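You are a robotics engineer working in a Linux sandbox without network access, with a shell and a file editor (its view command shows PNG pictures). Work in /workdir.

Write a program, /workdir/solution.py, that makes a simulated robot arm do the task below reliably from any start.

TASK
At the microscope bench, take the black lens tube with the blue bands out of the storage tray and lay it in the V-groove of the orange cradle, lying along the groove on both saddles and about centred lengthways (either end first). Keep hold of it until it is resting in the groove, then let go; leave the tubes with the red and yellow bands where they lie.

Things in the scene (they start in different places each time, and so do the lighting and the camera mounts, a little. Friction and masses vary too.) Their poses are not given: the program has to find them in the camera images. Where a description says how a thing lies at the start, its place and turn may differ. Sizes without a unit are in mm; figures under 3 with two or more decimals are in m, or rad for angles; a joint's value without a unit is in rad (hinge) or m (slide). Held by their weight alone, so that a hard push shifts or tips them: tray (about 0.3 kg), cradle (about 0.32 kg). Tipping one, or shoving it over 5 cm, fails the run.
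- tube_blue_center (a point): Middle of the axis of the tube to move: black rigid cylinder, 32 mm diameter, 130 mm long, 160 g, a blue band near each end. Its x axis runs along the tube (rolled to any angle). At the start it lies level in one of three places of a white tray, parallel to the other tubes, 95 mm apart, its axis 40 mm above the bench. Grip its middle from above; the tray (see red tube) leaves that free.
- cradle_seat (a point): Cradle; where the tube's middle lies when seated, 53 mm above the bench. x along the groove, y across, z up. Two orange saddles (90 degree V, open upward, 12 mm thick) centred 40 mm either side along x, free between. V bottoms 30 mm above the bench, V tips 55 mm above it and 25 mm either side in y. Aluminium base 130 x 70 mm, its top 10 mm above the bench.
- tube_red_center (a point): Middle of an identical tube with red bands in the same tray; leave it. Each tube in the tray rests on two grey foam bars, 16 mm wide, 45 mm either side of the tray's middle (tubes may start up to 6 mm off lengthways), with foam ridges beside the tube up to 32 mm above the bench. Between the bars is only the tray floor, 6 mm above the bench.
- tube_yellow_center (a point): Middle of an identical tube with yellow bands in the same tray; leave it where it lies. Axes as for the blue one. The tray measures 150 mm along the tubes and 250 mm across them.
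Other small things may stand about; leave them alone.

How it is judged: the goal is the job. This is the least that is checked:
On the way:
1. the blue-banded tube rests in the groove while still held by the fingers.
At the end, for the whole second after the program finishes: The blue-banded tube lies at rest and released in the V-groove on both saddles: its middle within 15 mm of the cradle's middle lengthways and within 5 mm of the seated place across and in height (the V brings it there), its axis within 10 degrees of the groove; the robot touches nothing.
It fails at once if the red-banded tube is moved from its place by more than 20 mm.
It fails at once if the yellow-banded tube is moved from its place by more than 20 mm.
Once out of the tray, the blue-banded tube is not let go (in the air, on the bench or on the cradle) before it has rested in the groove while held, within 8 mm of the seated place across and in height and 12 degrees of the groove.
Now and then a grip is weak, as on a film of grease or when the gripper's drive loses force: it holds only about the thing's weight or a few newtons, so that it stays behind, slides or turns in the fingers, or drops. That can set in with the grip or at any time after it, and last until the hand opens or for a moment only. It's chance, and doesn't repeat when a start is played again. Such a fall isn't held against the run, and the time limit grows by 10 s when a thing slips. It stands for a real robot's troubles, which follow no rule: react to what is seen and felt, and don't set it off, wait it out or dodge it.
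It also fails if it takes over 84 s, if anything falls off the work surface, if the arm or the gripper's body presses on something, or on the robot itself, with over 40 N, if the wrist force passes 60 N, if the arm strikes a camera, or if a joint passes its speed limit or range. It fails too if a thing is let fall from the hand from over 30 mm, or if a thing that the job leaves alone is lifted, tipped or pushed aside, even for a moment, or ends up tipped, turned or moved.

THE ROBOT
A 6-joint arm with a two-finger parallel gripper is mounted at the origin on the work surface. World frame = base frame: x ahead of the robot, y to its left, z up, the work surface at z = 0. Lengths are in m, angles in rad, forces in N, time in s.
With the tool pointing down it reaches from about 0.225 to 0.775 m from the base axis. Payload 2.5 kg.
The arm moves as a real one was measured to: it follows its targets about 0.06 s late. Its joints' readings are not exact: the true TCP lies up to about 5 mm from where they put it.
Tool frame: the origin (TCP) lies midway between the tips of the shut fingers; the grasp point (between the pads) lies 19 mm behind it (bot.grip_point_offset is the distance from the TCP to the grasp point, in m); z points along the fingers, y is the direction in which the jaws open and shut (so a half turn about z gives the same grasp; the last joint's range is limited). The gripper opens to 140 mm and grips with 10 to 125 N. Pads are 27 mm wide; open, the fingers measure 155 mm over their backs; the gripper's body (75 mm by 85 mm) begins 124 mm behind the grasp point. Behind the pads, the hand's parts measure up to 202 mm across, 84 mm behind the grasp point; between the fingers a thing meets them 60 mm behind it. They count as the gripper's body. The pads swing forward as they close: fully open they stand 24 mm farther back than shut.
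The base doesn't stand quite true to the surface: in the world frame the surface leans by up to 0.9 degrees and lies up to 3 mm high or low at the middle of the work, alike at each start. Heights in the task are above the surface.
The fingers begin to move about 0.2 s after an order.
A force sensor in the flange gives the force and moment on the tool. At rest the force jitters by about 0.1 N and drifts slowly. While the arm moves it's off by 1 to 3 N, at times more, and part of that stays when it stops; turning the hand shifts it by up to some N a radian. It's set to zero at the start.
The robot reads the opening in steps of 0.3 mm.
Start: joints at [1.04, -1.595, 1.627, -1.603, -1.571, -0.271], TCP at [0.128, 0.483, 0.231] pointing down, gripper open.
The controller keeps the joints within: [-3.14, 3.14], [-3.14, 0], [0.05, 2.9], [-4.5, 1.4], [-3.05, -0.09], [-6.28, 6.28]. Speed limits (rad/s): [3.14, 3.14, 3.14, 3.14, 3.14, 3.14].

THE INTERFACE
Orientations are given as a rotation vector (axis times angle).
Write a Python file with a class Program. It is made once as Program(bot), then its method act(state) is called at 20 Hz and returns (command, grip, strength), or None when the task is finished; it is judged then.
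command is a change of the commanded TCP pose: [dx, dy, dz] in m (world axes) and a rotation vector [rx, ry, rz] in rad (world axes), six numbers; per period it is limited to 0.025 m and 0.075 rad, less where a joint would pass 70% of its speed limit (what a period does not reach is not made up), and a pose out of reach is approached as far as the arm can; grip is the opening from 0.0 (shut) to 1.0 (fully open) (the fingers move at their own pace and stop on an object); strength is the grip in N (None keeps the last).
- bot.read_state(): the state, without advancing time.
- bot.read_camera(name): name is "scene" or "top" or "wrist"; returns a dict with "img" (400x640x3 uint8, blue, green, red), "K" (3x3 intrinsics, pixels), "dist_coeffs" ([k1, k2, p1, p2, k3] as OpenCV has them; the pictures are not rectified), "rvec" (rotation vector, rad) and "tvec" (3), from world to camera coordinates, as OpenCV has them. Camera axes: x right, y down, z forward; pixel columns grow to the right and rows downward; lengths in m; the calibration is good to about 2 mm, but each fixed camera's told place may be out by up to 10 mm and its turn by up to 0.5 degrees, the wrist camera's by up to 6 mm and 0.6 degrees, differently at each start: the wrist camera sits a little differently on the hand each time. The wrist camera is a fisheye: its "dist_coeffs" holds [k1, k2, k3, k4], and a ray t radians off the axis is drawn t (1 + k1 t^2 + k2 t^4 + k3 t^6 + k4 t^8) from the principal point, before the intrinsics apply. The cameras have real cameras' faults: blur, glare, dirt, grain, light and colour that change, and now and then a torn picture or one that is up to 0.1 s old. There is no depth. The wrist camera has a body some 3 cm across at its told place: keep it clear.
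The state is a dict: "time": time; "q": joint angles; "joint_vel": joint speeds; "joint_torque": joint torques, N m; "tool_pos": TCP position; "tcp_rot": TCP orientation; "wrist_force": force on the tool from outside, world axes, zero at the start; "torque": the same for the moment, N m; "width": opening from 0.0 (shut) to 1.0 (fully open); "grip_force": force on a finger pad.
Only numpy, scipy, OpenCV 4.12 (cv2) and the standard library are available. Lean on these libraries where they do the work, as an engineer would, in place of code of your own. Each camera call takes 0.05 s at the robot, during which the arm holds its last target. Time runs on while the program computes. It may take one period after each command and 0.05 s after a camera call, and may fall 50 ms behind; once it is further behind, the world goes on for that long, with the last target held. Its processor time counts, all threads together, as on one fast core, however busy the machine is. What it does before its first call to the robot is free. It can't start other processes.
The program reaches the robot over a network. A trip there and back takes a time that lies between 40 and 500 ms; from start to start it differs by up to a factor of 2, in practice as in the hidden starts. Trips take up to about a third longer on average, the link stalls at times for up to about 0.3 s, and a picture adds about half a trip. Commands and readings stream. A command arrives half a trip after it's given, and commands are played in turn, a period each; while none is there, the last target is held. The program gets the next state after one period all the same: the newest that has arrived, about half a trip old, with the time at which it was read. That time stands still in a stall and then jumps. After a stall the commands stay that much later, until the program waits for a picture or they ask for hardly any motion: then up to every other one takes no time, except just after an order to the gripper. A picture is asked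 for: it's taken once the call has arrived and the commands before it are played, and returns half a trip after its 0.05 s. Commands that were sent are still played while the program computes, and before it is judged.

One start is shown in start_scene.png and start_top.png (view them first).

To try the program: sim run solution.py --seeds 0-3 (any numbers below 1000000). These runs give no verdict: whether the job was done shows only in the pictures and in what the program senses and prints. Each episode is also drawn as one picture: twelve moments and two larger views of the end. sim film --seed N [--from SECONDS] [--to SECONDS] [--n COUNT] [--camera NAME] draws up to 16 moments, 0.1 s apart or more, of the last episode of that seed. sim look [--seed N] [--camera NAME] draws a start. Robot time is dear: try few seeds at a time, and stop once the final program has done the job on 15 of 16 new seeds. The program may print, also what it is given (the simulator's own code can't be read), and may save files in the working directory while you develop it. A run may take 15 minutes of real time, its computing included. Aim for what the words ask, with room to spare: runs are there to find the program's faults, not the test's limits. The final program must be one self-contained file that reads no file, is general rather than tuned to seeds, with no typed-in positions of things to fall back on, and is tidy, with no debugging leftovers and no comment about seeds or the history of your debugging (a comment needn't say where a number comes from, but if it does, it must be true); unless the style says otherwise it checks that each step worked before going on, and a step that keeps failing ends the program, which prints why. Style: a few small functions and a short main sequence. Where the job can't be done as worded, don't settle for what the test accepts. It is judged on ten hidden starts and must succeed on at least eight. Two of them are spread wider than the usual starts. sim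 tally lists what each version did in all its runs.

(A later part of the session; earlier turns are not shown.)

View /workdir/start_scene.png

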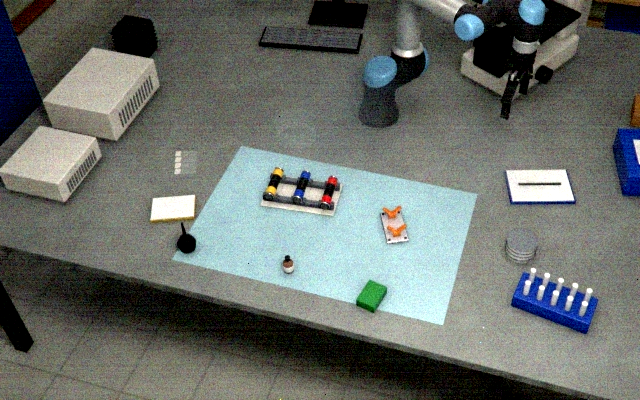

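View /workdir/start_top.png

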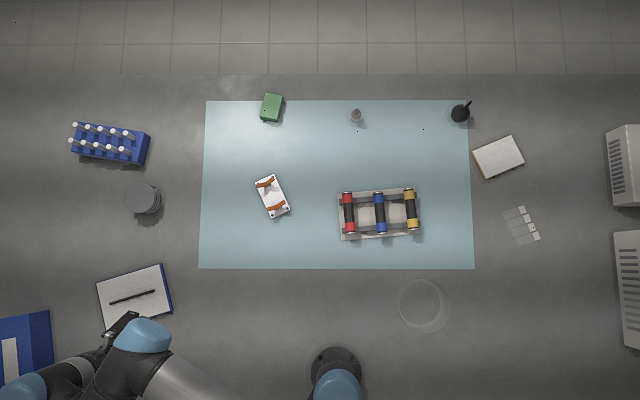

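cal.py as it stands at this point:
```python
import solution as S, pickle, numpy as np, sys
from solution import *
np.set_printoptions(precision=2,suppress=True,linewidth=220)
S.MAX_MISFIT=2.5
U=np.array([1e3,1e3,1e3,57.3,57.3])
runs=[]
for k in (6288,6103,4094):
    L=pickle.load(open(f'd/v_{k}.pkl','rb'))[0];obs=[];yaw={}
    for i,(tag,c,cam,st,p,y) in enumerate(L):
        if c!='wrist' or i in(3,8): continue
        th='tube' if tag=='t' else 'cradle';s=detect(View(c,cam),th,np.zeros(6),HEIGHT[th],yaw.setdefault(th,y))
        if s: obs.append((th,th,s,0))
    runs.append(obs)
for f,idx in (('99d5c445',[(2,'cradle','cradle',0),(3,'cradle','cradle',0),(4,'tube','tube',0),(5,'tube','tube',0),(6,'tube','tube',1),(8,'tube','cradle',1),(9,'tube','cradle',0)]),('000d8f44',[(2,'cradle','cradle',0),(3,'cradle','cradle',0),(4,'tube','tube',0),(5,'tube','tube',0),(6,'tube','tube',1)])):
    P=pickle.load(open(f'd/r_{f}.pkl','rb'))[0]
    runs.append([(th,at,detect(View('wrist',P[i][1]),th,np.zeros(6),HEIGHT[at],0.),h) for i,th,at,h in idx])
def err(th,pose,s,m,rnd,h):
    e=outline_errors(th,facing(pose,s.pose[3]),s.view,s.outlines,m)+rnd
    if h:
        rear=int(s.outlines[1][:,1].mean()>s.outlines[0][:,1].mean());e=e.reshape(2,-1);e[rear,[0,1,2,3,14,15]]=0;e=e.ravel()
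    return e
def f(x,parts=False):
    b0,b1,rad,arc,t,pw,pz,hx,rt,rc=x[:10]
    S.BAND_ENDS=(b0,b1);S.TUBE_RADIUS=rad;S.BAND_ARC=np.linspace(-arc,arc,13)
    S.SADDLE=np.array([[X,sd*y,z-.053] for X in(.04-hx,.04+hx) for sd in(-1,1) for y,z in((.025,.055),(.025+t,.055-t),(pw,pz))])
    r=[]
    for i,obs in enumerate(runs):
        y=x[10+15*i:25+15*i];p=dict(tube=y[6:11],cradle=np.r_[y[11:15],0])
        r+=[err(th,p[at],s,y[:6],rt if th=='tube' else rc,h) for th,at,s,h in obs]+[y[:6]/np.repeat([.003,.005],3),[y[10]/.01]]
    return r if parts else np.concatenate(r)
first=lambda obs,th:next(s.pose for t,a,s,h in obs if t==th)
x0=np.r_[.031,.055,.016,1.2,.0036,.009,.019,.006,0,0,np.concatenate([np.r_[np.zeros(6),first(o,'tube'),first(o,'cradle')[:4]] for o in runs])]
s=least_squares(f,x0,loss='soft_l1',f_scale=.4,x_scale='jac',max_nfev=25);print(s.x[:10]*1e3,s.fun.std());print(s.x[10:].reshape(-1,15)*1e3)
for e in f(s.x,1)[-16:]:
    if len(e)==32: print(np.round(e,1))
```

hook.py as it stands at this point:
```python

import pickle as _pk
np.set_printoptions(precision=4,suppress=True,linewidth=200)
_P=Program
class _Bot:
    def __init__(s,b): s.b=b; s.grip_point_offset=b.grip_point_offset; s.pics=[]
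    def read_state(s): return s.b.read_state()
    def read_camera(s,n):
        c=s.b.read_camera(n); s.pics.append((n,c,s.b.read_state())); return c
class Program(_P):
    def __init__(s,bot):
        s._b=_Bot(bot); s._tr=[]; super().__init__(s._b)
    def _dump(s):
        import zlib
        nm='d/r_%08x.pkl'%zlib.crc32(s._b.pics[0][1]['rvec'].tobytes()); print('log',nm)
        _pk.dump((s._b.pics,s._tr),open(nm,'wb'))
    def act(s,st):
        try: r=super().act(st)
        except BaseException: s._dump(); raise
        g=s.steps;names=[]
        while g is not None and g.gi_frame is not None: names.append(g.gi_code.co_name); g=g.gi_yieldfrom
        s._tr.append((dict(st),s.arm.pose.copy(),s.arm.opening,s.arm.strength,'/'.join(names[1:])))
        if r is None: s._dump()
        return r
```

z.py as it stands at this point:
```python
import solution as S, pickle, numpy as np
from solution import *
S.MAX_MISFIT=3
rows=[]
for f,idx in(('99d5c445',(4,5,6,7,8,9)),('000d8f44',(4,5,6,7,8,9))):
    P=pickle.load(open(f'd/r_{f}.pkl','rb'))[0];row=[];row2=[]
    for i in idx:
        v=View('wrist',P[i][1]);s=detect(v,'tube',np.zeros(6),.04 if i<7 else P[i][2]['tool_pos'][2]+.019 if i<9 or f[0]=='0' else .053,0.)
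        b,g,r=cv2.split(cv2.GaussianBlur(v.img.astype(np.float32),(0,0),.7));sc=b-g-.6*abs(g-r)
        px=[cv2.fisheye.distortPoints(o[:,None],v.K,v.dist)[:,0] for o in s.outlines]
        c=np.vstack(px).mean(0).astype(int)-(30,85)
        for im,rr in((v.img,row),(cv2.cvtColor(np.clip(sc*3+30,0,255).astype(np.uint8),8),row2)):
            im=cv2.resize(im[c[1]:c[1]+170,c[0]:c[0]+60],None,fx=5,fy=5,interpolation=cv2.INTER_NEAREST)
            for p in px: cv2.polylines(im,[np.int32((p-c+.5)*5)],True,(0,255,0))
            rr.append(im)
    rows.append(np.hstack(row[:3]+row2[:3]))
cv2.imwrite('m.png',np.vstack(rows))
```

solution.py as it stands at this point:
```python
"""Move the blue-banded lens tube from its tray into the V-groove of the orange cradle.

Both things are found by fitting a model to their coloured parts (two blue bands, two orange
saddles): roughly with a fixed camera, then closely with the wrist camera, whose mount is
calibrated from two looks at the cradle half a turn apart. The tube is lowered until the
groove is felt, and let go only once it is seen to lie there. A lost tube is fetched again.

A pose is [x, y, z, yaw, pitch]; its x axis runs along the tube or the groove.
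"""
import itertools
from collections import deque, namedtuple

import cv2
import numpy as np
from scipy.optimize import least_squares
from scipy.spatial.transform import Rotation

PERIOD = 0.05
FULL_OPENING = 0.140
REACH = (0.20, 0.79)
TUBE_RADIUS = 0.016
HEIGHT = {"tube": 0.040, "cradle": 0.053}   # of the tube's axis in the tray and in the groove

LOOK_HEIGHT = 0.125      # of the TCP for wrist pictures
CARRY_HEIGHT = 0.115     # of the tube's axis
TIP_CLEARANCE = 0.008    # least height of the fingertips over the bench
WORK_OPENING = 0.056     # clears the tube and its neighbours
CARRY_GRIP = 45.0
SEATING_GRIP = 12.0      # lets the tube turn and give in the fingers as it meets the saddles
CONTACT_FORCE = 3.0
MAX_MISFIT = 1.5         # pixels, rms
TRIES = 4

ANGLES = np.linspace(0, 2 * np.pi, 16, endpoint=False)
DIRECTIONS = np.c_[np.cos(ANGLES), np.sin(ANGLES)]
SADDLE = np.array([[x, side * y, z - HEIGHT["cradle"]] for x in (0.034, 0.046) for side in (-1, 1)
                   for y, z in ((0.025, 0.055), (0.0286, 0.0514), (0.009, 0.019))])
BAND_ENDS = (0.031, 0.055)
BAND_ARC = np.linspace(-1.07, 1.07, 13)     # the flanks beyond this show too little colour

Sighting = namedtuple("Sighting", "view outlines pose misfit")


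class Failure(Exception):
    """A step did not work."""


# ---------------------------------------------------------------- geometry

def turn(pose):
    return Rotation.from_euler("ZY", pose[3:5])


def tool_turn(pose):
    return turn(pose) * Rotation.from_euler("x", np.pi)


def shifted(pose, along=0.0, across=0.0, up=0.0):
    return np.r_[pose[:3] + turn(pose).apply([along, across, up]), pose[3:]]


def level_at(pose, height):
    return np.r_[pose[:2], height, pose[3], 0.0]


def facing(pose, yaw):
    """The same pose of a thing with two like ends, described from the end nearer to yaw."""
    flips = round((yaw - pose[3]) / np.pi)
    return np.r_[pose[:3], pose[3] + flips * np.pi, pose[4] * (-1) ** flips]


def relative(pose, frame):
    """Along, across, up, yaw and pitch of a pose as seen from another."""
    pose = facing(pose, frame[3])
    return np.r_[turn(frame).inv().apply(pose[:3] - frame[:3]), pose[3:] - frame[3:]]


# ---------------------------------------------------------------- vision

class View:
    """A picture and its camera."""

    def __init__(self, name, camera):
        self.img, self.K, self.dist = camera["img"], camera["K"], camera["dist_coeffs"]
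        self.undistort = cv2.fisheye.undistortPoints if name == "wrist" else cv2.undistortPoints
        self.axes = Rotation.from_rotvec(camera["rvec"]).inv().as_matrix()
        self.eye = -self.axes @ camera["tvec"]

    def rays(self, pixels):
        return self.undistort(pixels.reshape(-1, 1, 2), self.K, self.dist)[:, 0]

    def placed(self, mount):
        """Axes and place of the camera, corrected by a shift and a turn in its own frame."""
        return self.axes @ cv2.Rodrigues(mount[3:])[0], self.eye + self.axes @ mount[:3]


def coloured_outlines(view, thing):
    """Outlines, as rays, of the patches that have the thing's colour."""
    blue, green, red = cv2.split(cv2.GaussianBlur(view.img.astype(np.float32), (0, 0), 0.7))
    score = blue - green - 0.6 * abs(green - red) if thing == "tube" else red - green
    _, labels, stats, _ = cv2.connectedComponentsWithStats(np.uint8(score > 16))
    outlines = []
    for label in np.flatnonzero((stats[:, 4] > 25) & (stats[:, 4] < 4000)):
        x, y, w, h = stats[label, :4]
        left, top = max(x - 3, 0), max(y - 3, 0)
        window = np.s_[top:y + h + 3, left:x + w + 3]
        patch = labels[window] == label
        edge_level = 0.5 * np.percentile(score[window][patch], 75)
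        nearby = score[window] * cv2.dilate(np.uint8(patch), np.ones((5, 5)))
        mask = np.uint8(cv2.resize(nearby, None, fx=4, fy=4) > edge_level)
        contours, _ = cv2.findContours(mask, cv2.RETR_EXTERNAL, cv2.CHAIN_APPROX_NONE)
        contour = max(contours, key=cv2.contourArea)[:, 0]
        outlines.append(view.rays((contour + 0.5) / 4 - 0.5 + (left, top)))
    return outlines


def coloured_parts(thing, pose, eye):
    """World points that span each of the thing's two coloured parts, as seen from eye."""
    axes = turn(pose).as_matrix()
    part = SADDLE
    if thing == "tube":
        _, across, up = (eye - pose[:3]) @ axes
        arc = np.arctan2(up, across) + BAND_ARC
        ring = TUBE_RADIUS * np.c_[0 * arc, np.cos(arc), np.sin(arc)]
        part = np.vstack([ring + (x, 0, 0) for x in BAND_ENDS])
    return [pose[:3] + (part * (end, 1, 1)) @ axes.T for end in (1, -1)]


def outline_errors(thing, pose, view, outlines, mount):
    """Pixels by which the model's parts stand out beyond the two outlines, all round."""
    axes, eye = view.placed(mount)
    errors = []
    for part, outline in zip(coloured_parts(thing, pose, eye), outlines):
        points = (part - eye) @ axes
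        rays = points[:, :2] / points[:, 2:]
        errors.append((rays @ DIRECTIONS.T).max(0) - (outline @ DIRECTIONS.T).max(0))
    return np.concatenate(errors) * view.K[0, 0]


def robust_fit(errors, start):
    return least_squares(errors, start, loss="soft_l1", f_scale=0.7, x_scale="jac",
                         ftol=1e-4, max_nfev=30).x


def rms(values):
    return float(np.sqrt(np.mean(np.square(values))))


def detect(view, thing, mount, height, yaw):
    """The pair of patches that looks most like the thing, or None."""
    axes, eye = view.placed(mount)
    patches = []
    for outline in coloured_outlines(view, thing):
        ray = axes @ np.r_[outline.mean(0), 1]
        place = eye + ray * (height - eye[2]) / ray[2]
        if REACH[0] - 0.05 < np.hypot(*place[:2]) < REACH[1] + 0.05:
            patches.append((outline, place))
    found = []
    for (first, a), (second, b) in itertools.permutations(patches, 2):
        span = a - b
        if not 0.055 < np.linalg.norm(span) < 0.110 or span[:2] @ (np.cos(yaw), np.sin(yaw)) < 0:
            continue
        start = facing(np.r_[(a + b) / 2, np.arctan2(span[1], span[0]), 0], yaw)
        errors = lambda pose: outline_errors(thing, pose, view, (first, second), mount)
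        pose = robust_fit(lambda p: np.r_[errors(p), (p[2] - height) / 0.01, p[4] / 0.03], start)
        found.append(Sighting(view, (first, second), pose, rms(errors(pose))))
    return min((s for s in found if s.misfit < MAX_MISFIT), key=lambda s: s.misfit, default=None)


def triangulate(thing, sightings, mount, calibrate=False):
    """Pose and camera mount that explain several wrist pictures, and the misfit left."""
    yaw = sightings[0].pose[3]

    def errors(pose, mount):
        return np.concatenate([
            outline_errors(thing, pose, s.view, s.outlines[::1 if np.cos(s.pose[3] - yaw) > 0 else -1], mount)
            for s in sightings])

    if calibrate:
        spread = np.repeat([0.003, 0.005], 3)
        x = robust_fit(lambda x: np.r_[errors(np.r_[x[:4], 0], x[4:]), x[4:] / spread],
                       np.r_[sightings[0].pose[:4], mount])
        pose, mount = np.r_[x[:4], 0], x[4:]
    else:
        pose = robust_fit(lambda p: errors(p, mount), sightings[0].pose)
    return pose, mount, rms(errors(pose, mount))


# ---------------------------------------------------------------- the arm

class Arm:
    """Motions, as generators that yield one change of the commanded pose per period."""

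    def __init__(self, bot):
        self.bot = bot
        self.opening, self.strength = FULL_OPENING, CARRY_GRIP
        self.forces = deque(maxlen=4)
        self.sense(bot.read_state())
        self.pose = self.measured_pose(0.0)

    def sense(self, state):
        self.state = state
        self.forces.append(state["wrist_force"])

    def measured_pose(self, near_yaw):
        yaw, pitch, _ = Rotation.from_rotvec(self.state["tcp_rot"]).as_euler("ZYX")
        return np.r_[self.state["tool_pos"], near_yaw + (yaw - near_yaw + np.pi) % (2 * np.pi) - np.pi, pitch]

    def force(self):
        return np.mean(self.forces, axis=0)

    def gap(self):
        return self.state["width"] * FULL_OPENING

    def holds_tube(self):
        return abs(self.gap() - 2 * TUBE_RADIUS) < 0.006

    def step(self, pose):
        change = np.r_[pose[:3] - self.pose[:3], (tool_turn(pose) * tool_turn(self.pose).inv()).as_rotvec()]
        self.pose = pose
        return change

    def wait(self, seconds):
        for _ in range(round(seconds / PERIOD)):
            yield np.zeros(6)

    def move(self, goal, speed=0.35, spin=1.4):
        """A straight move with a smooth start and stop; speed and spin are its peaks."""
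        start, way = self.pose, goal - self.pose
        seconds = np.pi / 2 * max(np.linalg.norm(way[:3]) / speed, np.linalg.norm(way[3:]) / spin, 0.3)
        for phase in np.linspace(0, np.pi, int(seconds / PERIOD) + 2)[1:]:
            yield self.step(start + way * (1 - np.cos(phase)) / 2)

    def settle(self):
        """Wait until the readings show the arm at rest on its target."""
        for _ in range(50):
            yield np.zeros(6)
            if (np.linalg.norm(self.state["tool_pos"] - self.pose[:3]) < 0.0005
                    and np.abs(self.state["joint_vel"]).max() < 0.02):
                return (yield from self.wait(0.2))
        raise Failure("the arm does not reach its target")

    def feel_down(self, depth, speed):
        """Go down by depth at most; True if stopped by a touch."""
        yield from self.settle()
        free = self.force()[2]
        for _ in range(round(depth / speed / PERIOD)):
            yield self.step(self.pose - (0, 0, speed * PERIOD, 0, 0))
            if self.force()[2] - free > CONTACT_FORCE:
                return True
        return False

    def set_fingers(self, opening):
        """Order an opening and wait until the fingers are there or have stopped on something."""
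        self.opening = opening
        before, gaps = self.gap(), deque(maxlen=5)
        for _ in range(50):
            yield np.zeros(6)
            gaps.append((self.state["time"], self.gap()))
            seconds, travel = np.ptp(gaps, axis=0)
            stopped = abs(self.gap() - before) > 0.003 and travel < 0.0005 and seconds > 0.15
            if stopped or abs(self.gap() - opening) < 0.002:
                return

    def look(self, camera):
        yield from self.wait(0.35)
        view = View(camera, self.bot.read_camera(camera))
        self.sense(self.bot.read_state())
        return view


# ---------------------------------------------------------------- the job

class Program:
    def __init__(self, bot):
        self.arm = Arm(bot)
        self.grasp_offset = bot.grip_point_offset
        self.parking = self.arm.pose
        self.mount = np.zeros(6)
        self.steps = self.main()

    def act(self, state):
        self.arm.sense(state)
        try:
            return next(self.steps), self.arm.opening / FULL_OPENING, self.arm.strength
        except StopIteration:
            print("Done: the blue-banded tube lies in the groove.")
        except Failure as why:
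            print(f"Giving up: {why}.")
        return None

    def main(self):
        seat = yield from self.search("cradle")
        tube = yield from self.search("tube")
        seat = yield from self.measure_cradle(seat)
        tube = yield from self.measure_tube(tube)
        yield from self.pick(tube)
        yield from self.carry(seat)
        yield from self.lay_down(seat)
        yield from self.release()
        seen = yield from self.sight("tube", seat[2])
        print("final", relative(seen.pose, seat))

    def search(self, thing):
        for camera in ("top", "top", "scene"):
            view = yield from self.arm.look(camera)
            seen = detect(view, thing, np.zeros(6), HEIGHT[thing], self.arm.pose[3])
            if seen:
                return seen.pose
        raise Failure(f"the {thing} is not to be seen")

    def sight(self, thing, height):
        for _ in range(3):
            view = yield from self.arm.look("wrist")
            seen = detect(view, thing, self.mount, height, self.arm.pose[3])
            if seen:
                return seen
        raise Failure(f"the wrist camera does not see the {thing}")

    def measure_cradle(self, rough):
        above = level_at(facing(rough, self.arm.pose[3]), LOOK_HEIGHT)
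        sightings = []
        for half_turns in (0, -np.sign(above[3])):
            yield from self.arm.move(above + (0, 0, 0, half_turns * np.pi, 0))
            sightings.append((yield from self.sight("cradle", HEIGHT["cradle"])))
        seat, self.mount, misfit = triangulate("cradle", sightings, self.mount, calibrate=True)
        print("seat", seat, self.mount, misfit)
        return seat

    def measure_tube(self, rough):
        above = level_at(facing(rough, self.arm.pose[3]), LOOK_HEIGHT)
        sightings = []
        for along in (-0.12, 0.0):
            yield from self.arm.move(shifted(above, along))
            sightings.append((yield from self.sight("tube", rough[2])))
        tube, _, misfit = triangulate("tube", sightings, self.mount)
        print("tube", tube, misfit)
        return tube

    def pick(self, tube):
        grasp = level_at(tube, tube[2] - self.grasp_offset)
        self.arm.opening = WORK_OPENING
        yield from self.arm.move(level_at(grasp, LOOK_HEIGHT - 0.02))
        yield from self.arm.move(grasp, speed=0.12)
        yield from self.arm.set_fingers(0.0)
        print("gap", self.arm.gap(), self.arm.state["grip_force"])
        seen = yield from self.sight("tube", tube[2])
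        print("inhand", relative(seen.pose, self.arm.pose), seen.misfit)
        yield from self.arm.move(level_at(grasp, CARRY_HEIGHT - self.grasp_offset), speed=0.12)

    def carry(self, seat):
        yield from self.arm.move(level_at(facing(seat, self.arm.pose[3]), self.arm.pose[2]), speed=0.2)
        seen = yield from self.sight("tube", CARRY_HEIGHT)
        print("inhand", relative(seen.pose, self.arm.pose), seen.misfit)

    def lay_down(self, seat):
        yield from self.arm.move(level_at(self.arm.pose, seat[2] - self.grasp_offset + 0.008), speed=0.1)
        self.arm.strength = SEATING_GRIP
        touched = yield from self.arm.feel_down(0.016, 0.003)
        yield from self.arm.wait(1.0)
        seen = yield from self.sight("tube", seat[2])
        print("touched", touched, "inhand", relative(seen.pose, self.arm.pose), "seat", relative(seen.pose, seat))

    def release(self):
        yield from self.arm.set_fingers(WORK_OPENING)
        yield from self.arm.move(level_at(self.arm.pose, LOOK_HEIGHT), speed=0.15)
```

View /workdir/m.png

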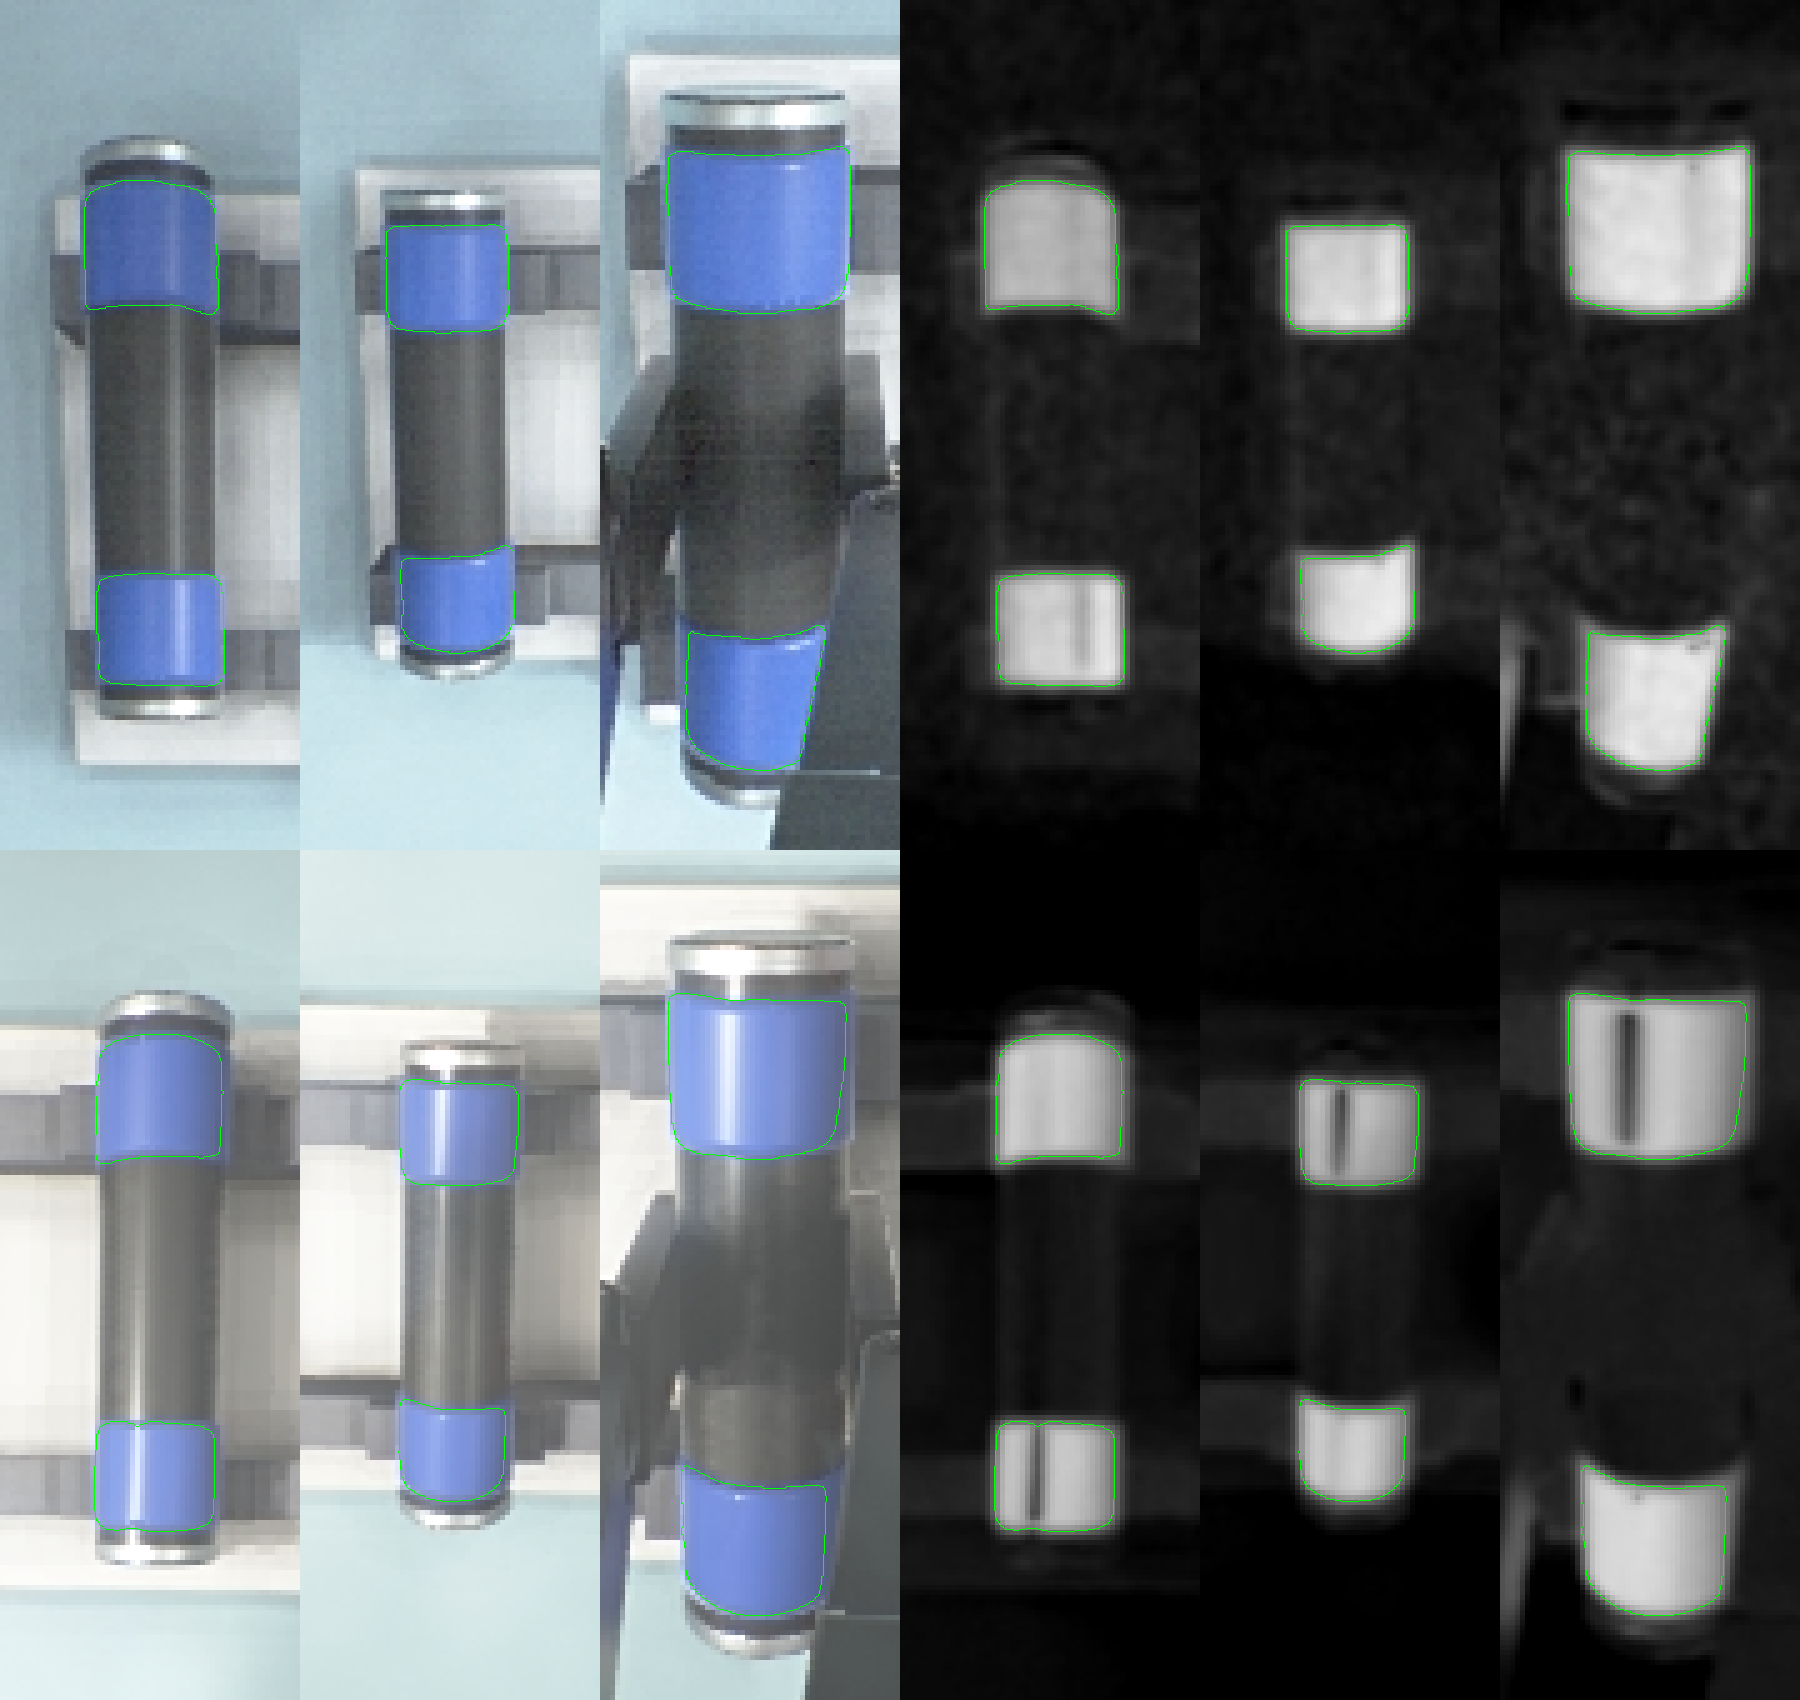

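```bash
cd /workdir; python3 - <<'E'
s=open('solution.py').read()
s=s.replace("""else red - green
""","""else red - green
    score = cv2.morphologyEx(score, cv2.MORPH_CLOSE, np.ones((5, 5)))    # bridges glossy streaks
""").replace("edge_level = 0.5 *","edge_level = EDGE_LEVEL *").replace("TRIES = 4","EDGE_LEVEL = 0.4\nTRIES = 4")
open('solution.py','w').write(s)
s=open('cal.py').read()
s=s.replace("S.MAX_MISFIT=2.5","S.MAX_MISFIT=3;S.EDGE_LEVEL=float(sys.argv[1])").replace("e[rear,[0,1,2,3,14,15]]=0","e[rear,[0,1,2,3,13,14,15]]=0").replace("for e in f(s.x,1)[-16:]","print([round(rms(e),2) for e in f(s.x,1) if len(e)==32])\nfor e in []")
open('cal.py','w').write(s)
E
for l in 0.3 0.38 0.46; do python3 cal.py $l > o$l.txt & done; wait; cat o0.*.txt
```

```text
[  31.21   54.91   14.5  1381.83    3.91    8.37   10.4     4.74 1161.33  872.74] 0.912629530934503
[[   4.94   -2.13   -0.25    5.82   -0.88   -0.4   638.29 -248.45   38.62 3830.98   -1.11  428.27  199.13   53.22  -88.19]
 [  -1.08   -5.02   -0.28    1.56   -0.7     0.06  601.96  180.95   38.64 -309.42    1.38  555.51 -142.52   47.64 2693.63]
 [  -1.12   -0.85   -0.16    2.31    6.28    0.67  404.83 -258.42   42.39 -104.22    3.06  558.4   195.15   54.13 2799.79]
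 [   4.45   -4.58   -0.28   -1.19    0.79    4.62  638.16 -248.66   39.22  686.51    3.62  428.7   199.22   54.89  -97.44]
 [   1.57   -5.07   -0.28    0.3    -9.36   -4.39  601.9   181.19   40.3  -308.36   -7.09  555.65 -142.37   48.9  -446.01]]
[0.5, 1.03, 0.31, 0.3, 0.35, 0.45, 2.86, 2.41, 1.16, 0.32, 0.46, 2.85, 0.28, 0.53, 0.59, 0.52, 0.62, 0.62, 0.28, 0.3, 0.33, 0.3, 0.54, 0.52, 0.45, 0.52, 0.51, 0.69, 0.63, 0.57, 0.38, 0.68, 0.48, 0.71, 0.38, 0.23, 0.75, 0.51, 0.47]
[  31.2    54.87   14.49 1333.58    3.75    8.07   11.62    4.6   833.02  730.8 ] 0.6578149432429348
[[   4.76   -2.37   -0.25    5.     -0.12   -0.24  638.17 -248.31   38.53 3828.83   -1.53  428.27  199.16   53.28  -88.15]
 [  -0.97   -5.07   -0.28    1.55   -0.85    0.02  602.01  181.08   38.49 -310.      1.33  555.54 -142.48   47.47 2692.06]
 [  -1.1    -0.78   -0.15    2.54    6.25    0.67  404.83 -258.28   42.18 -104.24    3.44  558.47  195.22   54.14 2799.93]
 [   4.55   -4.39   -0.27   -0.72    0.48    4.99  638.17 -248.55   39.2   688.11    3.28  428.65  199.24   54.91  -98.16]
 [   1.75   -4.97   -0.28    0.54   -9.95   -4.7   601.87  181.26   40.02 -307.15   -4.17  555.64 -142.37   48.98 -444.6 ]]
[0.52, 1.06, 0.35, 0.28, 0.36, 0.49, 2.56, 0.34, 0.51, 0.31, 0.49, 0.28, 0.33, 0.54, 0.61, 0.53, 0.63, 0.7, 0.3, 0.45, 0.35, 0.3, 0.55, 0.54, 0.47, 0.51, 0.56, 0.66, 0.62, 0.56, 0.4, 0.69, 0.56, 0.7, 0.39, 0.25, 0.44, 0.52, 0.52]
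[  31.31   54.75   14.39 1287.47    3.57   -7.69   13.05    4.44  629.    623.51] 0.5547940991505512
[[   4.83   -2.39   -0.25    4.9    -0.28   -0.27  638.1  -248.2    38.49 3829.07   -1.26  428.28  199.15   53.29  -88.82]
 [  -0.91   -5.04   -0.28    1.7    -0.94   -0.    602.09  181.25   38.4  -311.15    1.16  555.53 -142.49   47.33 2691.66]
 [  -1.     -0.72   -0.14    2.71    5.94    0.65  404.84 -258.11   42.07 -104.32    3.64  558.53  195.3    54.05 2799.95]
 [   4.71   -4.3    -0.27   -0.78   -0.03    5.48  638.12 -248.38   39.48  689.49    2.9   428.61  199.25   55.1   -98.54]
 [   2.03   -4.97   -0.28    0.5   -10.89   -4.25  601.93  181.42   39.95 -307.53   -3.25  555.64 -142.37   48.95 -444.99]]
[0.5, 1.03, 0.41, 0.27, 0.35, 0.51, 0.42, 0.38, 0.54, 0.36, 0.53, 0.26, 0.35, 0.58, 0.65, 0.6, 0.67, 0.81, 0.38, 0.59, 0.35, 0.3, 0.58, 0.58, 0.53, 0.5, 0.59, 0.62, 0.64, 0.6, 0.44, 0.75, 0.69, 0.71, 0.41, 0.27, 0.48, 0.57, 0.56]
```

```bash
cd /workdir; cat > solution.py <<'E'
"""Move the blue-banded lens tube from its tray into the V-groove of the orange cradle.

Both things are found by fitting a model to their coloured parts (two blue bands, two orange
saddles): roughly with a fixed camera, then closely with the wrist camera, whose mount is
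calibrated from two looks at the cradle half a turn apart. The tube is lowered until the
groove is felt, and let go only once it is seen to lie there. A lost tube is fetched again.

A pose is [x, y, z, yaw, pitch], with its x axis along the tube or the groove. The hand's
pose is that of the TCP, pointing down at zero pitch. Units are m, rad, N and s.
"""
import itertools
from collections import deque, namedtuple

import cv2
import numpy as np
from scipy.optimize import least_squares
from scipy.spatial.transform import Rotation

PERIOD = 0.05
FULL_OPENING = 0.140
REACH = (0.24, 0.765)
TUBE_RADIUS = 0.016
HEIGHT = {"tube": 0.040, "cradle": 0.053}   # of the tube's axis in the tray and in the groove

LOOK_HEIGHT = 0.125      # of the TCP, for wrist pictures
STEREO_BASE = 0.12       # between the two looks at the tube
CARRY_HEIGHT = 0.115     # of the tube's axis
TIP_HEIGHT = 0.008       # least height of the fingertips
WIDE_OPENING = 0.056     # leaves room on both sides of each finger in the tray
NARROW_OPENING = 0.044   # for a fallen tube, which may lie close to other things
GRIP = 25.0
TOUCH_FORCE = 3.0
TRIES = 4
SEAT_TOLERANCE = np.array([0.009, 0.004, 0.006, 0.09, 0.12])   # along, across, up, yaw, pitch

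# The coloured parts as they show in pictures: a rim of BLUR pixels round these shapes.
BLUR = 0.63
BAND_ENDS, BAND_RADIUS, BAND_ARC = (0.0313, 0.0548), 0.0144, np.linspace(-1.29, 1.29, 13)
SADDLE = np.array([[x, side * y, z - HEIGHT["cradle"]] for x in (0.0355, 0.0445) for side in (-1, 1)
                   for y, z in ((0.025, 0.055), (0.0286, 0.0514), (0.008, 0.013))])
DIRECTIONS = np.array([(np.cos(a), np.sin(a)) for a in np.arange(16) * np.pi / 8])
MAX_MISFIT = 1.5         # mean distance between model and outline, in pixels

Sighting = namedtuple("Sighting", "view outlines pose misfit")


class Failure(Exception):
    """A step did not work."""


# ---------------------------------------------------------------- geometry

def turn(pose):
    return Rotation.from_euler("ZY", pose[3:5])


def compose(frame, offset):
    """The pose at an offset (along, across, up, yaw, pitch) from another."""
    return np.r_[frame[:3] + turn(frame).apply(offset[:3]), frame[3:] + offset[3:]]


def relative(pose, frame):
    """The offset of a pose from another."""
    pose = facing(pose, frame[3])
    return np.r_[turn(frame).inv().apply(pose[:3] - frame[:3]), pose[3:] - frame[3:]]


def facing(pose, yaw):
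    """The same pose of a thing with two like ends, described from the end nearer to yaw."""
    flips = round((yaw - pose[3]) / np.pi)
    return np.r_[pose[:3], pose[3] + flips * np.pi, pose[4] * (-1) ** flips]


def level_at(pose, height):
    return np.r_[pose[:2], height, pose[3], 0.0]


def viewpoint(pose, back=0.0):
    """A hand pose within reach, above a thing or set back along it, with the camera outward."""
    hand = level_at(facing(pose, np.arctan2(pose[1], pose[0])), LOOK_HEIGHT)
    hand = compose(hand, (-back, 0, 0, 0, 0))
    radius = np.hypot(*hand[:2])
    hand[:2] *= np.clip(radius, *REACH) / radius
    return hand


def hand_for(tube, held):
    """The hand pose that brings a tube, held at that offset, to a level pose."""
    hand = np.r_[tube[:4], -held[4]]
    return compose(hand, (-held[0], 0, -held[2], 0, 0))


def is_seated(tube, seat):
    return bool(np.all(abs(relative(tube, seat)) < SEAT_TOLERANCE))


# ---------------------------------------------------------------- vision

class View:
    """A picture and its camera."""

    def __init__(self, name, camera):
        self.img, self.K, self.dist = camera["img"], camera["K"], camera["dist_coeffs"]
        self.on_wrist = name == "wrist"
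        self.axes = Rotation.from_rotvec(camera["rvec"]).inv().as_matrix()
        self.eye = -self.axes @ camera["tvec"]

    def rays(self, pixels):
        undistort = cv2.fisheye.undistortPoints if self.on_wrist else cv2.undistortPoints
        return undistort(pixels.reshape(-1, 1, 2), self.K, self.dist)[:, 0]

    def placed(self, mount):
        """The camera's axes and place; mount shifts and turns the wrist camera in its own frame."""
        if not self.on_wrist:
            return self.axes, self.eye
        return self.axes @ cv2.Rodrigues(mount[3:])[0], self.eye + self.axes @ mount[:3]


def coloured_outlines(view, thing):
    """Outlines, as rays, of the patches that have the thing's colour."""
    blue, green, red = cv2.split(cv2.GaussianBlur(view.img.astype(np.float32), (0, 0), 0.7))
    score = blue - green - 0.6 * abs(green - red) if thing == "tube" else red - green
    score = cv2.morphologyEx(score, cv2.MORPH_CLOSE, np.ones((5, 5)))    # bridges glossy streaks
    _, labels, stats, _ = cv2.connectedComponentsWithStats(np.uint8(score > 16))
    outlines = []
    for label in np.flatnonzero((stats[:, 4] > 25) & (stats[:, 4] < 4000)):
        x, y, w, h = stats[label, :4]
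        left, top = max(x - 3, 0), max(y - 3, 0)
        window = np.s_[top:y + h + 3, left:x + w + 3]
        patch = labels[window] == label
        edge_level = 0.46 * np.percentile(score[window][patch], 75)
        nearby = score[window] * cv2.dilate(np.uint8(patch), np.ones((5, 5)))
        mask = np.uint8(cv2.resize(nearby, None, fx=4, fy=4) > edge_level)
        contours, _ = cv2.findContours(mask, cv2.RETR_EXTERNAL, cv2.CHAIN_APPROX_NONE)
        contour = max(contours, key=cv2.contourArea)[:, 0]
        outlines.append(view.rays((contour + 0.5) / 4 - 0.5 + (left, top)))
    return outlines


def coloured_parts(thing, pose, eye):
    """World points that span each of the thing's two coloured parts, as seen from eye."""
    axes = turn(pose).as_matrix()
    part = SADDLE
    if thing == "tube":
        _, across, up = (eye - pose[:3]) @ axes
        arc = np.arctan2(up, across) + BAND_ARC
        ring = BAND_RADIUS * np.c_[0 * arc, np.cos(arc), np.sin(arc)]
        part = np.vstack([ring + (x, 0, 0) for x in BAND_ENDS])
    return [pose[:3] + (part * (end, 1, 1)) @ axes.T for end in (1, -1)]


def outline_errors(thing, pose, view, outlines, mount):
    """Pixels by which the model's parts stand out beyond the two outlines, all round."""
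    axes, eye = view.placed(mount)
    errors = []
    for part, outline in zip(coloured_parts(thing, pose, eye), outlines):
        points = (part - eye) @ axes
        rays = points[:, :2] / points[:, 2:]
        errors.append((rays @ DIRECTIONS.T).max(0) - (outline @ DIRECTIONS.T).max(0))
    return np.concatenate(errors) * view.K[0, 0] + BLUR


def robust_fit(errors, start, loss="soft_l1"):
    return least_squares(errors, start, loss=loss, f_scale=0.7, x_scale="jac", ftol=1e-4, max_nfev=30).x


def detect(view, thing, mount, height, yaw):
    """The pair of patches that looks most like the thing at about that height, or None."""
    axes, eye = view.placed(mount)
    patches = []
    for outline in coloured_outlines(view, thing):
        ray = axes @ np.r_[outline.mean(0), 1]
        place = eye + ray * (height - eye[2]) / ray[2]
        if REACH[0] - 0.08 < np.hypot(*place[:2]) < REACH[1] + 0.08:
            patches.append((outline, place))
    found = []
    for (first, a), (second, b) in itertools.permutations(patches, 2):
        span = a - b
        if not 0.055 < np.linalg.norm(span) < 0.115 or span[:2] @ (np.cos(yaw), np.sin(yaw)) < 0:
            continue

        def errors(pose):
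            return outline_errors(thing, pose, view, (first, second), mount)

        start = facing(np.r_[(a + b) / 2, np.arctan2(span[1], span[0]), 0], yaw)
        pose = robust_fit(lambda p: np.r_[errors(p), (p[2] - height) / 0.01, p[4] / 0.03], start)
        found.append(Sighting(view, (first, second), pose, abs(errors(pose)).mean()))
    return min((s for s in found if s.misfit < MAX_MISFIT), key=lambda s: s.misfit, default=None)


def triangulate(thing, sightings, mount, calibrate=False):
    """The pose, and if asked the camera mount, that explain several wrist pictures."""
    start = sightings[0].pose
    pairs = [s.outlines if np.cos(s.pose[3] - start[3]) > 0 else s.outlines[::-1] for s in sightings]

    def errors(pose, mount):
        return np.concatenate([outline_errors(thing, pose, s.view, pair, mount)
                               for s, pair in zip(sightings, pairs)])

    if calibrate:
        spread = np.repeat([0.003, 0.005], 3)
        x = robust_fit(lambda x: np.r_[errors(np.r_[x[:4], 0], x[4:]), x[4:] / spread], np.r_[start[:4], mount])
        pose, mount = np.r_[x[:4], 0], x[4:]
    else:
        pose = robust_fit(lambda p: errors(p, mount), start)
    if abs(errors(pose, mount)).mean() > 0.8 * MAX_MISFIT:
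        raise Failure(f"the pictures of the {thing} disagree")
    return pose, mount


def offset_in_hand(sighting, hand, mount):
    """Where the tube is between the fingers, which fix its yaw and may hide part of a band."""
    def errors(x):
        return outline_errors("tube", compose(hand, np.insert(x, 3, 0)), sighting.view, sighting.outlines, mount)

    return np.insert(robust_fit(errors, np.delete(relative(sighting.pose, hand), 3), "cauchy"), 3, 0)


# ---------------------------------------------------------------- the arm

class Arm:
    """Motions, as generators that yield one change of the commanded pose per period."""

    def __init__(self, bot):
        self.bot = bot
        self.opening = FULL_OPENING
        self.lifts = deque(maxlen=4)
        self.sense(bot.read_state())
        self.pose = np.zeros(5)
        self.pose = self.measured_pose()

    def sense(self, state):
        self.state = state
        self.lifts.append(state["wrist_force"][2])

    def measured_pose(self):
        yaw, pitch, _ = Rotation.from_rotvec(self.state["tcp_rot"]).as_euler("ZYX")
        yaw += 2 * np.pi * round((self.pose[3] - yaw) / (2 * np.pi))
        return np.r_[self.state["tool_pos"], yaw, pitch]

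    def gap(self):
        return self.state["width"] * FULL_OPENING

    def holds_tube(self):
        return self.opening == 0 and abs(self.gap() - 2 * TUBE_RADIUS) < 0.006

    def step(self, pose):
        change = np.r_[pose[:3] - self.pose[:3], (turn(pose) * turn(self.pose).inv()).as_rotvec()]
        self.pose = pose
        return change

    def wait(self, seconds):
        for _ in range(round(seconds / PERIOD)):
            yield np.zeros(6)

    def move(self, goal, speed=0.35, spin=1.4):
        """A straight move with a smooth start and stop; speed and spin are its peaks."""
        start, way = self.pose, goal - self.pose
        seconds = np.pi / 2 * max(np.linalg.norm(way[:3]) / speed, np.linalg.norm(way[3:]) / spin, 0.3)
        for phase in np.linspace(0, np.pi, int(seconds / PERIOD) + 2)[1:]:
            yield self.step(start + way * (1 - np.cos(phase)) / 2)

    def settle(self):
        """Wait until the readings show the arm at rest on its target."""
        for _ in range(50):
            yield np.zeros(6)
            if (np.linalg.norm(self.state["tool_pos"] - self.pose[:3]) < 0.001
                    and abs(self.state["joint_vel"]).max() < 0.02):
                return (yield from self.wait(0.2))
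        raise Failure("the arm does not reach its target")

    def feel_down(self, lowest, speed, lead):
        """Go down until something is touched (True) or to the lowest height (False).

        The target never leads the last reading by more than lead, which bounds the force
        however late the readings are."""
        yield from self.settle()
        free = np.mean(self.lifts)
        deadline = self.state["time"] + 15
        while self.state["tool_pos"][2] > lowest + 0.0005 and self.state["time"] < deadline:
            if np.mean(self.lifts) - free > TOUCH_FORCE:
                return True
            height = max(self.pose[2] - speed * PERIOD, self.state["tool_pos"][2] - lead, lowest)
            yield self.step(np.r_[self.pose[:2], min(height, self.pose[2]), self.pose[3:]])
        return False

    def set_fingers(self, opening):
        """Order an opening and wait until the fingers are there or have stopped on something."""
        self.opening = opening
        before, gaps = self.gap(), deque(maxlen=5)
        for _ in range(50):
            yield np.zeros(6)
            gaps.append((self.state["time"], self.gap()))
            seconds, travel = np.ptp(gaps, axis=0)
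            stopped = abs(self.gap() - before) > 0.003 and travel < 0.0005 and seconds > 0.15
            if stopped or abs(self.gap() - opening) < 0.002:
                return
        raise Failure("the fingers do not move")

    def look(self, camera):
        yield from self.wait(0.35)
        view = View(camera, self.bot.read_camera(camera))
        self.sense(self.bot.read_state())
        if self.opening > 0:
            self.pose = self.measured_pose()    # takes up what the controller's limits cut off
        return view


# ---------------------------------------------------------------- the job

class Program:
    def __init__(self, bot):
        self.arm = Arm(bot)
        self.grasp_offset = bot.grip_point_offset
        self.parking = self.arm.pose
        self.mount = np.zeros(6)
        self.seat = None        # pose of the seated tube
        self.held = None        # offset of the tube from the hand
        self.bias = None        # what the wrist camera misjudges that offset by
        self.steps = self.main()

    def act(self, state):
        self.arm.sense(state)
        try:
            return next(self.steps), self.arm.opening / FULL_OPENING, GRIP
        except StopIteration:
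            print("Done: the blue-banded tube lies in the groove.")
        except Failure as why:
            print(f"Giving up: {why}.")
        return None

    def main(self):
        cradle = yield from self.search("cradle")
        tube = yield from self.search("tube")
        yield from self.measure_cradle(cradle)
        for attempt in range(TRIES):
            try:
                if attempt:
                    tube = yield from self.recover()
                if not self.arm.holds_tube():
                    tube = yield from self.measure_tube(tube)
                    yield from self.pick(tube, careful=attempt > 0)
                yield from self.carry()
                yield from self.lay_down()
                return (yield from self.release())
            except Failure as why:
                print(f"Try {attempt + 1} failed at {self.arm.state['time']:.0f} s: {why}.")
        raise Failure(f"{TRIES} tries failed")

    def spot(self, thing, cameras, height):
        """The first sighting of a thing in pictures from these cameras, or None."""
        for camera in cameras:
            view = yield from self.arm.look(camera)
            seen = detect(view, thing, self.mount, height, self.arm.pose[3])
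            if seen:
                return seen
        return None

    def sight(self, thing, height):
        seen = yield from self.spot(thing, ["wrist"] * 3, height)
        if not seen:
            raise Failure(f"the wrist camera does not see the {thing}")
        return seen

    def search(self, thing):
        """A thing's rough pose; the arm moves aside if it is not seen at first."""
        seen = yield from self.spot(thing, ("top", "wrist", "scene"), HEIGHT[thing])
        if not seen:
            yield from self.arm.move(self.parking)
            seen = yield from self.spot(thing, ("top", "scene") * 3, HEIGHT[thing])
        if not seen:
            raise Failure(f"no camera sees the {thing}")
        return seen.pose

    def measure_cradle(self, rough):
        """Find the seat and the wrist camera's mount from two looks half a turn apart."""
        for _ in range(TRIES):
            try:
                sightings = []
                for yaw in (np.pi, 0):
                    yield from self.arm.move(compose(viewpoint(rough), (0, 0, 0, yaw, 0)))
                    sightings.append((yield from self.sight("cradle", HEIGHT["cradle"])))
                self.seat, self.mount = triangulate("cradle", sightings, self.mount, calibrate=True)
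                return
            except Failure as why:
                print(f"Measuring the cradle failed: {why}.")
        raise Failure("the cradle cannot be measured")

    def measure_tube(self, rough):
        sightings = []
        for back in (STEREO_BASE, 0.0):
            yield from self.arm.move(viewpoint(rough, back))
            sightings.append((yield from self.sight("tube", rough[2])))
            rough = sightings[-1].pose
        return triangulate("tube", sightings, self.mount)[0]

    def pick(self, tube, careful):
        """Grip the tube's middle and lift it; if careful, feel the way down beside it."""
        arm = self.arm
        if not REACH[0] < np.hypot(*tube[:2]) < REACH[1]:
            raise Failure("the tube is out of reach")
        grasp = level_at(facing(tube, arm.pose[3]), max(tube[2] - self.grasp_offset, TIP_HEIGHT))
        arm.opening = NARROW_OPENING if careful else WIDE_OPENING
        yield from arm.move(level_at(grasp, LOOK_HEIGHT - 0.015))
        if careful:
            yield from arm.move(level_at(grasp, max(tube[2] + TUBE_RADIUS, 0.04)), speed=0.12)
            if (yield from arm.feel_down(grasp[2], speed=0.015, lead=0.0025)):
                yield from arm.move(level_at(grasp, arm.state["tool_pos"][2] + 0.002))
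            if arm.pose[2] > tube[2] - 0.003:
                raise Failure("something is in the fingers' way")
        else:
            yield from arm.move(grasp, speed=0.12)
        yield from arm.set_fingers(0.0)
        if not arm.holds_tube():
            raise Failure("the fingers missed the tube")
        self.held = relative(tube, arm.pose) * (1, 0, 1, 0, 1)
        seen = yield from self.spot("tube", ["wrist"], tube[2])
        self.bias = offset_in_hand(seen, arm.measured_pose(), self.mount) - self.held if seen else np.zeros(5)
        yield from arm.move(level_at(grasp, CARRY_HEIGHT - self.held[2]), speed=0.12)
        yield from arm.settle()
        if not arm.holds_tube():
            raise Failure("the tube slipped out as it was lifted")

    def check_hold(self):
        """Make sure that the tube is still held, and note it if it has moved in the fingers."""
        seen = yield from self.spot("tube", ["wrist"] * 2, compose(self.arm.pose, self.held)[2])
        if not self.arm.holds_tube():
            raise Failure("the tube slipped out of the fingers")
        if seen:
            now = offset_in_hand(seen, self.arm.measured_pose(), self.mount) - self.bias
            if np.any(abs(now - self.held)[::2] > (0.003, 0.003, 0.04)):
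                self.held = now * (1, 0, 1, 0, 1)

    def carry(self):
        """Bring the tube to just above the saddles' tips."""
        self.seat = facing(self.seat, self.arm.pose[3])
        yield from self.arm.move(hand_for(level_at(self.seat, CARRY_HEIGHT), self.held), speed=0.2)
        if not self.arm.holds_tube():
            raise Failure("the tube slipped out on the way")
        yield from self.arm.move(hand_for(level_at(self.seat, self.seat[2] + 0.025), self.held), speed=0.1)
        yield from self.check_hold()

    def lay_down(self):
        """Lower the tube until the groove bears it, and check that it lies there."""
        arm = self.arm
        goal = hand_for(self.seat, self.held)
        yield from arm.move(goal + (0, 0, 0.025, 0, 0), speed=0.1, spin=0.5)
        yield from arm.move(goal + (0, 0, 0.007, 0, 0), speed=0.05)
        yield from arm.feel_down(goal[2] - 0.007, speed=0.005, lead=0.0012)
        yield from self.check_hold()
        if not is_seated(compose(arm.measured_pose(), self.held), self.seat):
            raise Failure("the tube does not lie in the groove")

    def release(self):
        """Let go, draw back, and check the result."""
        gripped = self.held[2] > 0.003
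        yield from self.arm.set_fingers(WIDE_OPENING)
        yield from self.arm.move(level_at(self.arm.pose, LOOK_HEIGHT), speed=0.15)
        if not gripped:
            raise Failure("the tube slid off the fingertips before it lay in the groove")
        seen = yield from self.sight("tube", self.seat[2])
        if not is_seated(seen.pose, self.seat):
            raise Failure("the tube did not stay in the groove")

    def recover(self):
        """Draw back upward. If the tube is lost, find it, and the cradle if that may be knocked."""
        arm = self.arm
        if arm.holds_tube():
            yield from arm.move(hand_for(level_at(compose(arm.pose, self.held), CARRY_HEIGHT), self.held), speed=0.1)
            return (yield from self.check_hold())
        arm.opening = max(arm.opening, NARROW_OPENING)
        yield from arm.move(level_at(arm.pose, LOOK_HEIGHT), speed=0.12)
        arm.opening = FULL_OPENING
        tube = yield from self.search("tube")
        if np.linalg.norm(tube[:2] - self.seat[:2]) < 0.2:
            yield from arm.move(viewpoint(self.seat))
            seen = yield from self.spot("cradle", ["wrist"], self.seat[2])
            if seen and seen.misfit < MAX_MISFIT / 2:
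                self.seat = level_at(seen.pose, self.seat[2])
        return tube
E
cat > hook.py <<'E'

import pickle as _pk
np.set_printoptions(precision=1,suppress=True,linewidth=200)
_U=np.array([1e3,1e3,1e3,57.3,57.3])
_P=Program; _T=[0]
def _wrap(name,fmt):
    f=globals()[name]
    def g(*a,**k):
        r=f(*a,**k); print('%5.1f'%_T[0],name,*fmt(a,r)); return r
    globals()[name]=g
_wrap('detect',lambda a,r:(a[1],'W' if a[0].on_wrist else 'F',r and r.pose*_U,r and round(r.misfit,2)))
_wrap('triangulate',lambda a,r:(a[0],r[0]*_U,r[1]*1e3))
_wrap('offset_in_hand',lambda a,r:(r*_U,))
_wrap('is_seated',lambda a,r:(relative(*a)*_U,r))
class _Bot:
    def __init__(s,b): s.b=b; s.grip_point_offset=b.grip_point_offset; s.pics=[]
    def read_state(s): return s.b.read_state()
    def read_camera(s,n):
        c=s.b.read_camera(n); s.pics.append((n,c,s.b.read_state())); return c
class Program(_P):
    def __init__(s,bot):
        s._b=_Bot(bot); s._tr=[]; s._inj=0; super().__init__(s._b)
    def _dump(s):
        import zlib
        nm='d/r_%08x.pkl'%zlib.crc32(s._b.pics[0][1]['rvec'].tobytes()); print('log',nm)
        _pk.dump((s._b.pics,s._tr),open(nm,'wb'))
    def act(s,st):
        _T[0]=st['time']
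        try: r=super().act(st)
        except BaseException: s._dump(); raise
        g=s.steps;names=[]
        while g is not None and g.gi_frame is not None: names.append(g.gi_code.co_name); g=g.gi_yieldfrom
        n='/'.join(names[1:])
        s._tr.append((dict(st),s.arm.pose.copy(),s.arm.opening,0,n))
        if r is None or len(s._tr)%200==0 and len(s._tr)>700: s._dump()
        if r is not None and '_inject' in globals(): r=_inject(s,n,r)
        return r
E
cat > z.py <<'E'
from solution import *
import pickle
np.set_printoptions(precision=1,suppress=True,linewidth=200)
U=np.array([1e3,1e3,1e3,57.3,57.3])
for f in('99d5c445','000d8f44'):
    P=pickle.load(open(f'd/r_{f}.pkl','rb'))[0];m=np.zeros(6)
    hand=lambda i:np.r_[P[i][2]['tool_pos'],Rotation.from_rotvec(P[i][2]['tcp_rot']).as_euler('ZYX')[:2]]
    D=lambda i,th,h:detect(View(P[i][0],P[i][1]),th,m,h,hand(i)[3])
    seat,m=triangulate('cradle',[D(2,'cradle',.053),D(3,'cradle',.053)],m,True);print(seat*U,m*1e3)
    t=triangulate('tube',[D(4,'tube',.04),D(5,'tube',.04)],m)[0];print(t*U,relative(t,hand(6))*U)
    for i in (6,7,8,9):
        s=D(i,'tube',hand(i)[2]+.019 if (f,i)!=('99d5c445',9) else .053);print(i,round(s.misfit,2),offset_in_hand(s,hand(i),m)*U,relative(s.pose,seat)*U)
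E
python3 z.py
```

```text
[428.2 199.3  53.8  -5.    0. ] [ 4.2 -3.1 -0.4  2.6  1.4 -0. ]
[ 638.6 -248.6   38.9 -140.5   -1.3] [-0.1 -0.3 20.5 -0.1 -1.3]
6 1.1 [ 1.4 -1.1 25.7  0.  -3.6] [ 248.2 -428.7  -11.3   43.3    3.2]
7 0.87 [ 1.3 -0.5 24.1  0.  -3.1] [-1.2 -0.8 65.4 -2.   3.2]
8 0.9 [ 0.9 -0.5 23.   0.  -2.7] [ 0.3 -0.6  3.7 -2.1  2.5]
9 0.25 [ -1.2  -0.1 -67.5   0.   -2.4] [ 1.6 -0.1  1.9 -0.4  0.9]
[ 555.6 -142.4   48.6  154.4    0. ] [-1.  -4.8 -0.5  1.3 -1.1  0. ]
[601.9 181.1  39.7 -17.8  -0.7] [-0.3 -0.2 20.7  0.1 -0.6]
6 0.91 [ 0.2  1.3 22.9  0.  -2.2] [  98.3 -313.6   -7.4    7.1    1.2]
7 0.95 [ 0.4  0.9 23.6  0.  -2.6] [ 0.1 -1.4 70.4 -0.8  1.7]
8 0.94 [ 0.4  0.9 23.6  0.  -2.6] [ 0.1 -1.4 70.4 -0.8  1.8]
9 0.94 [ 0.4  0.9 23.7  0.  -2.7] [ 0.1 -1.4 70.5 -0.8  1.8]
```

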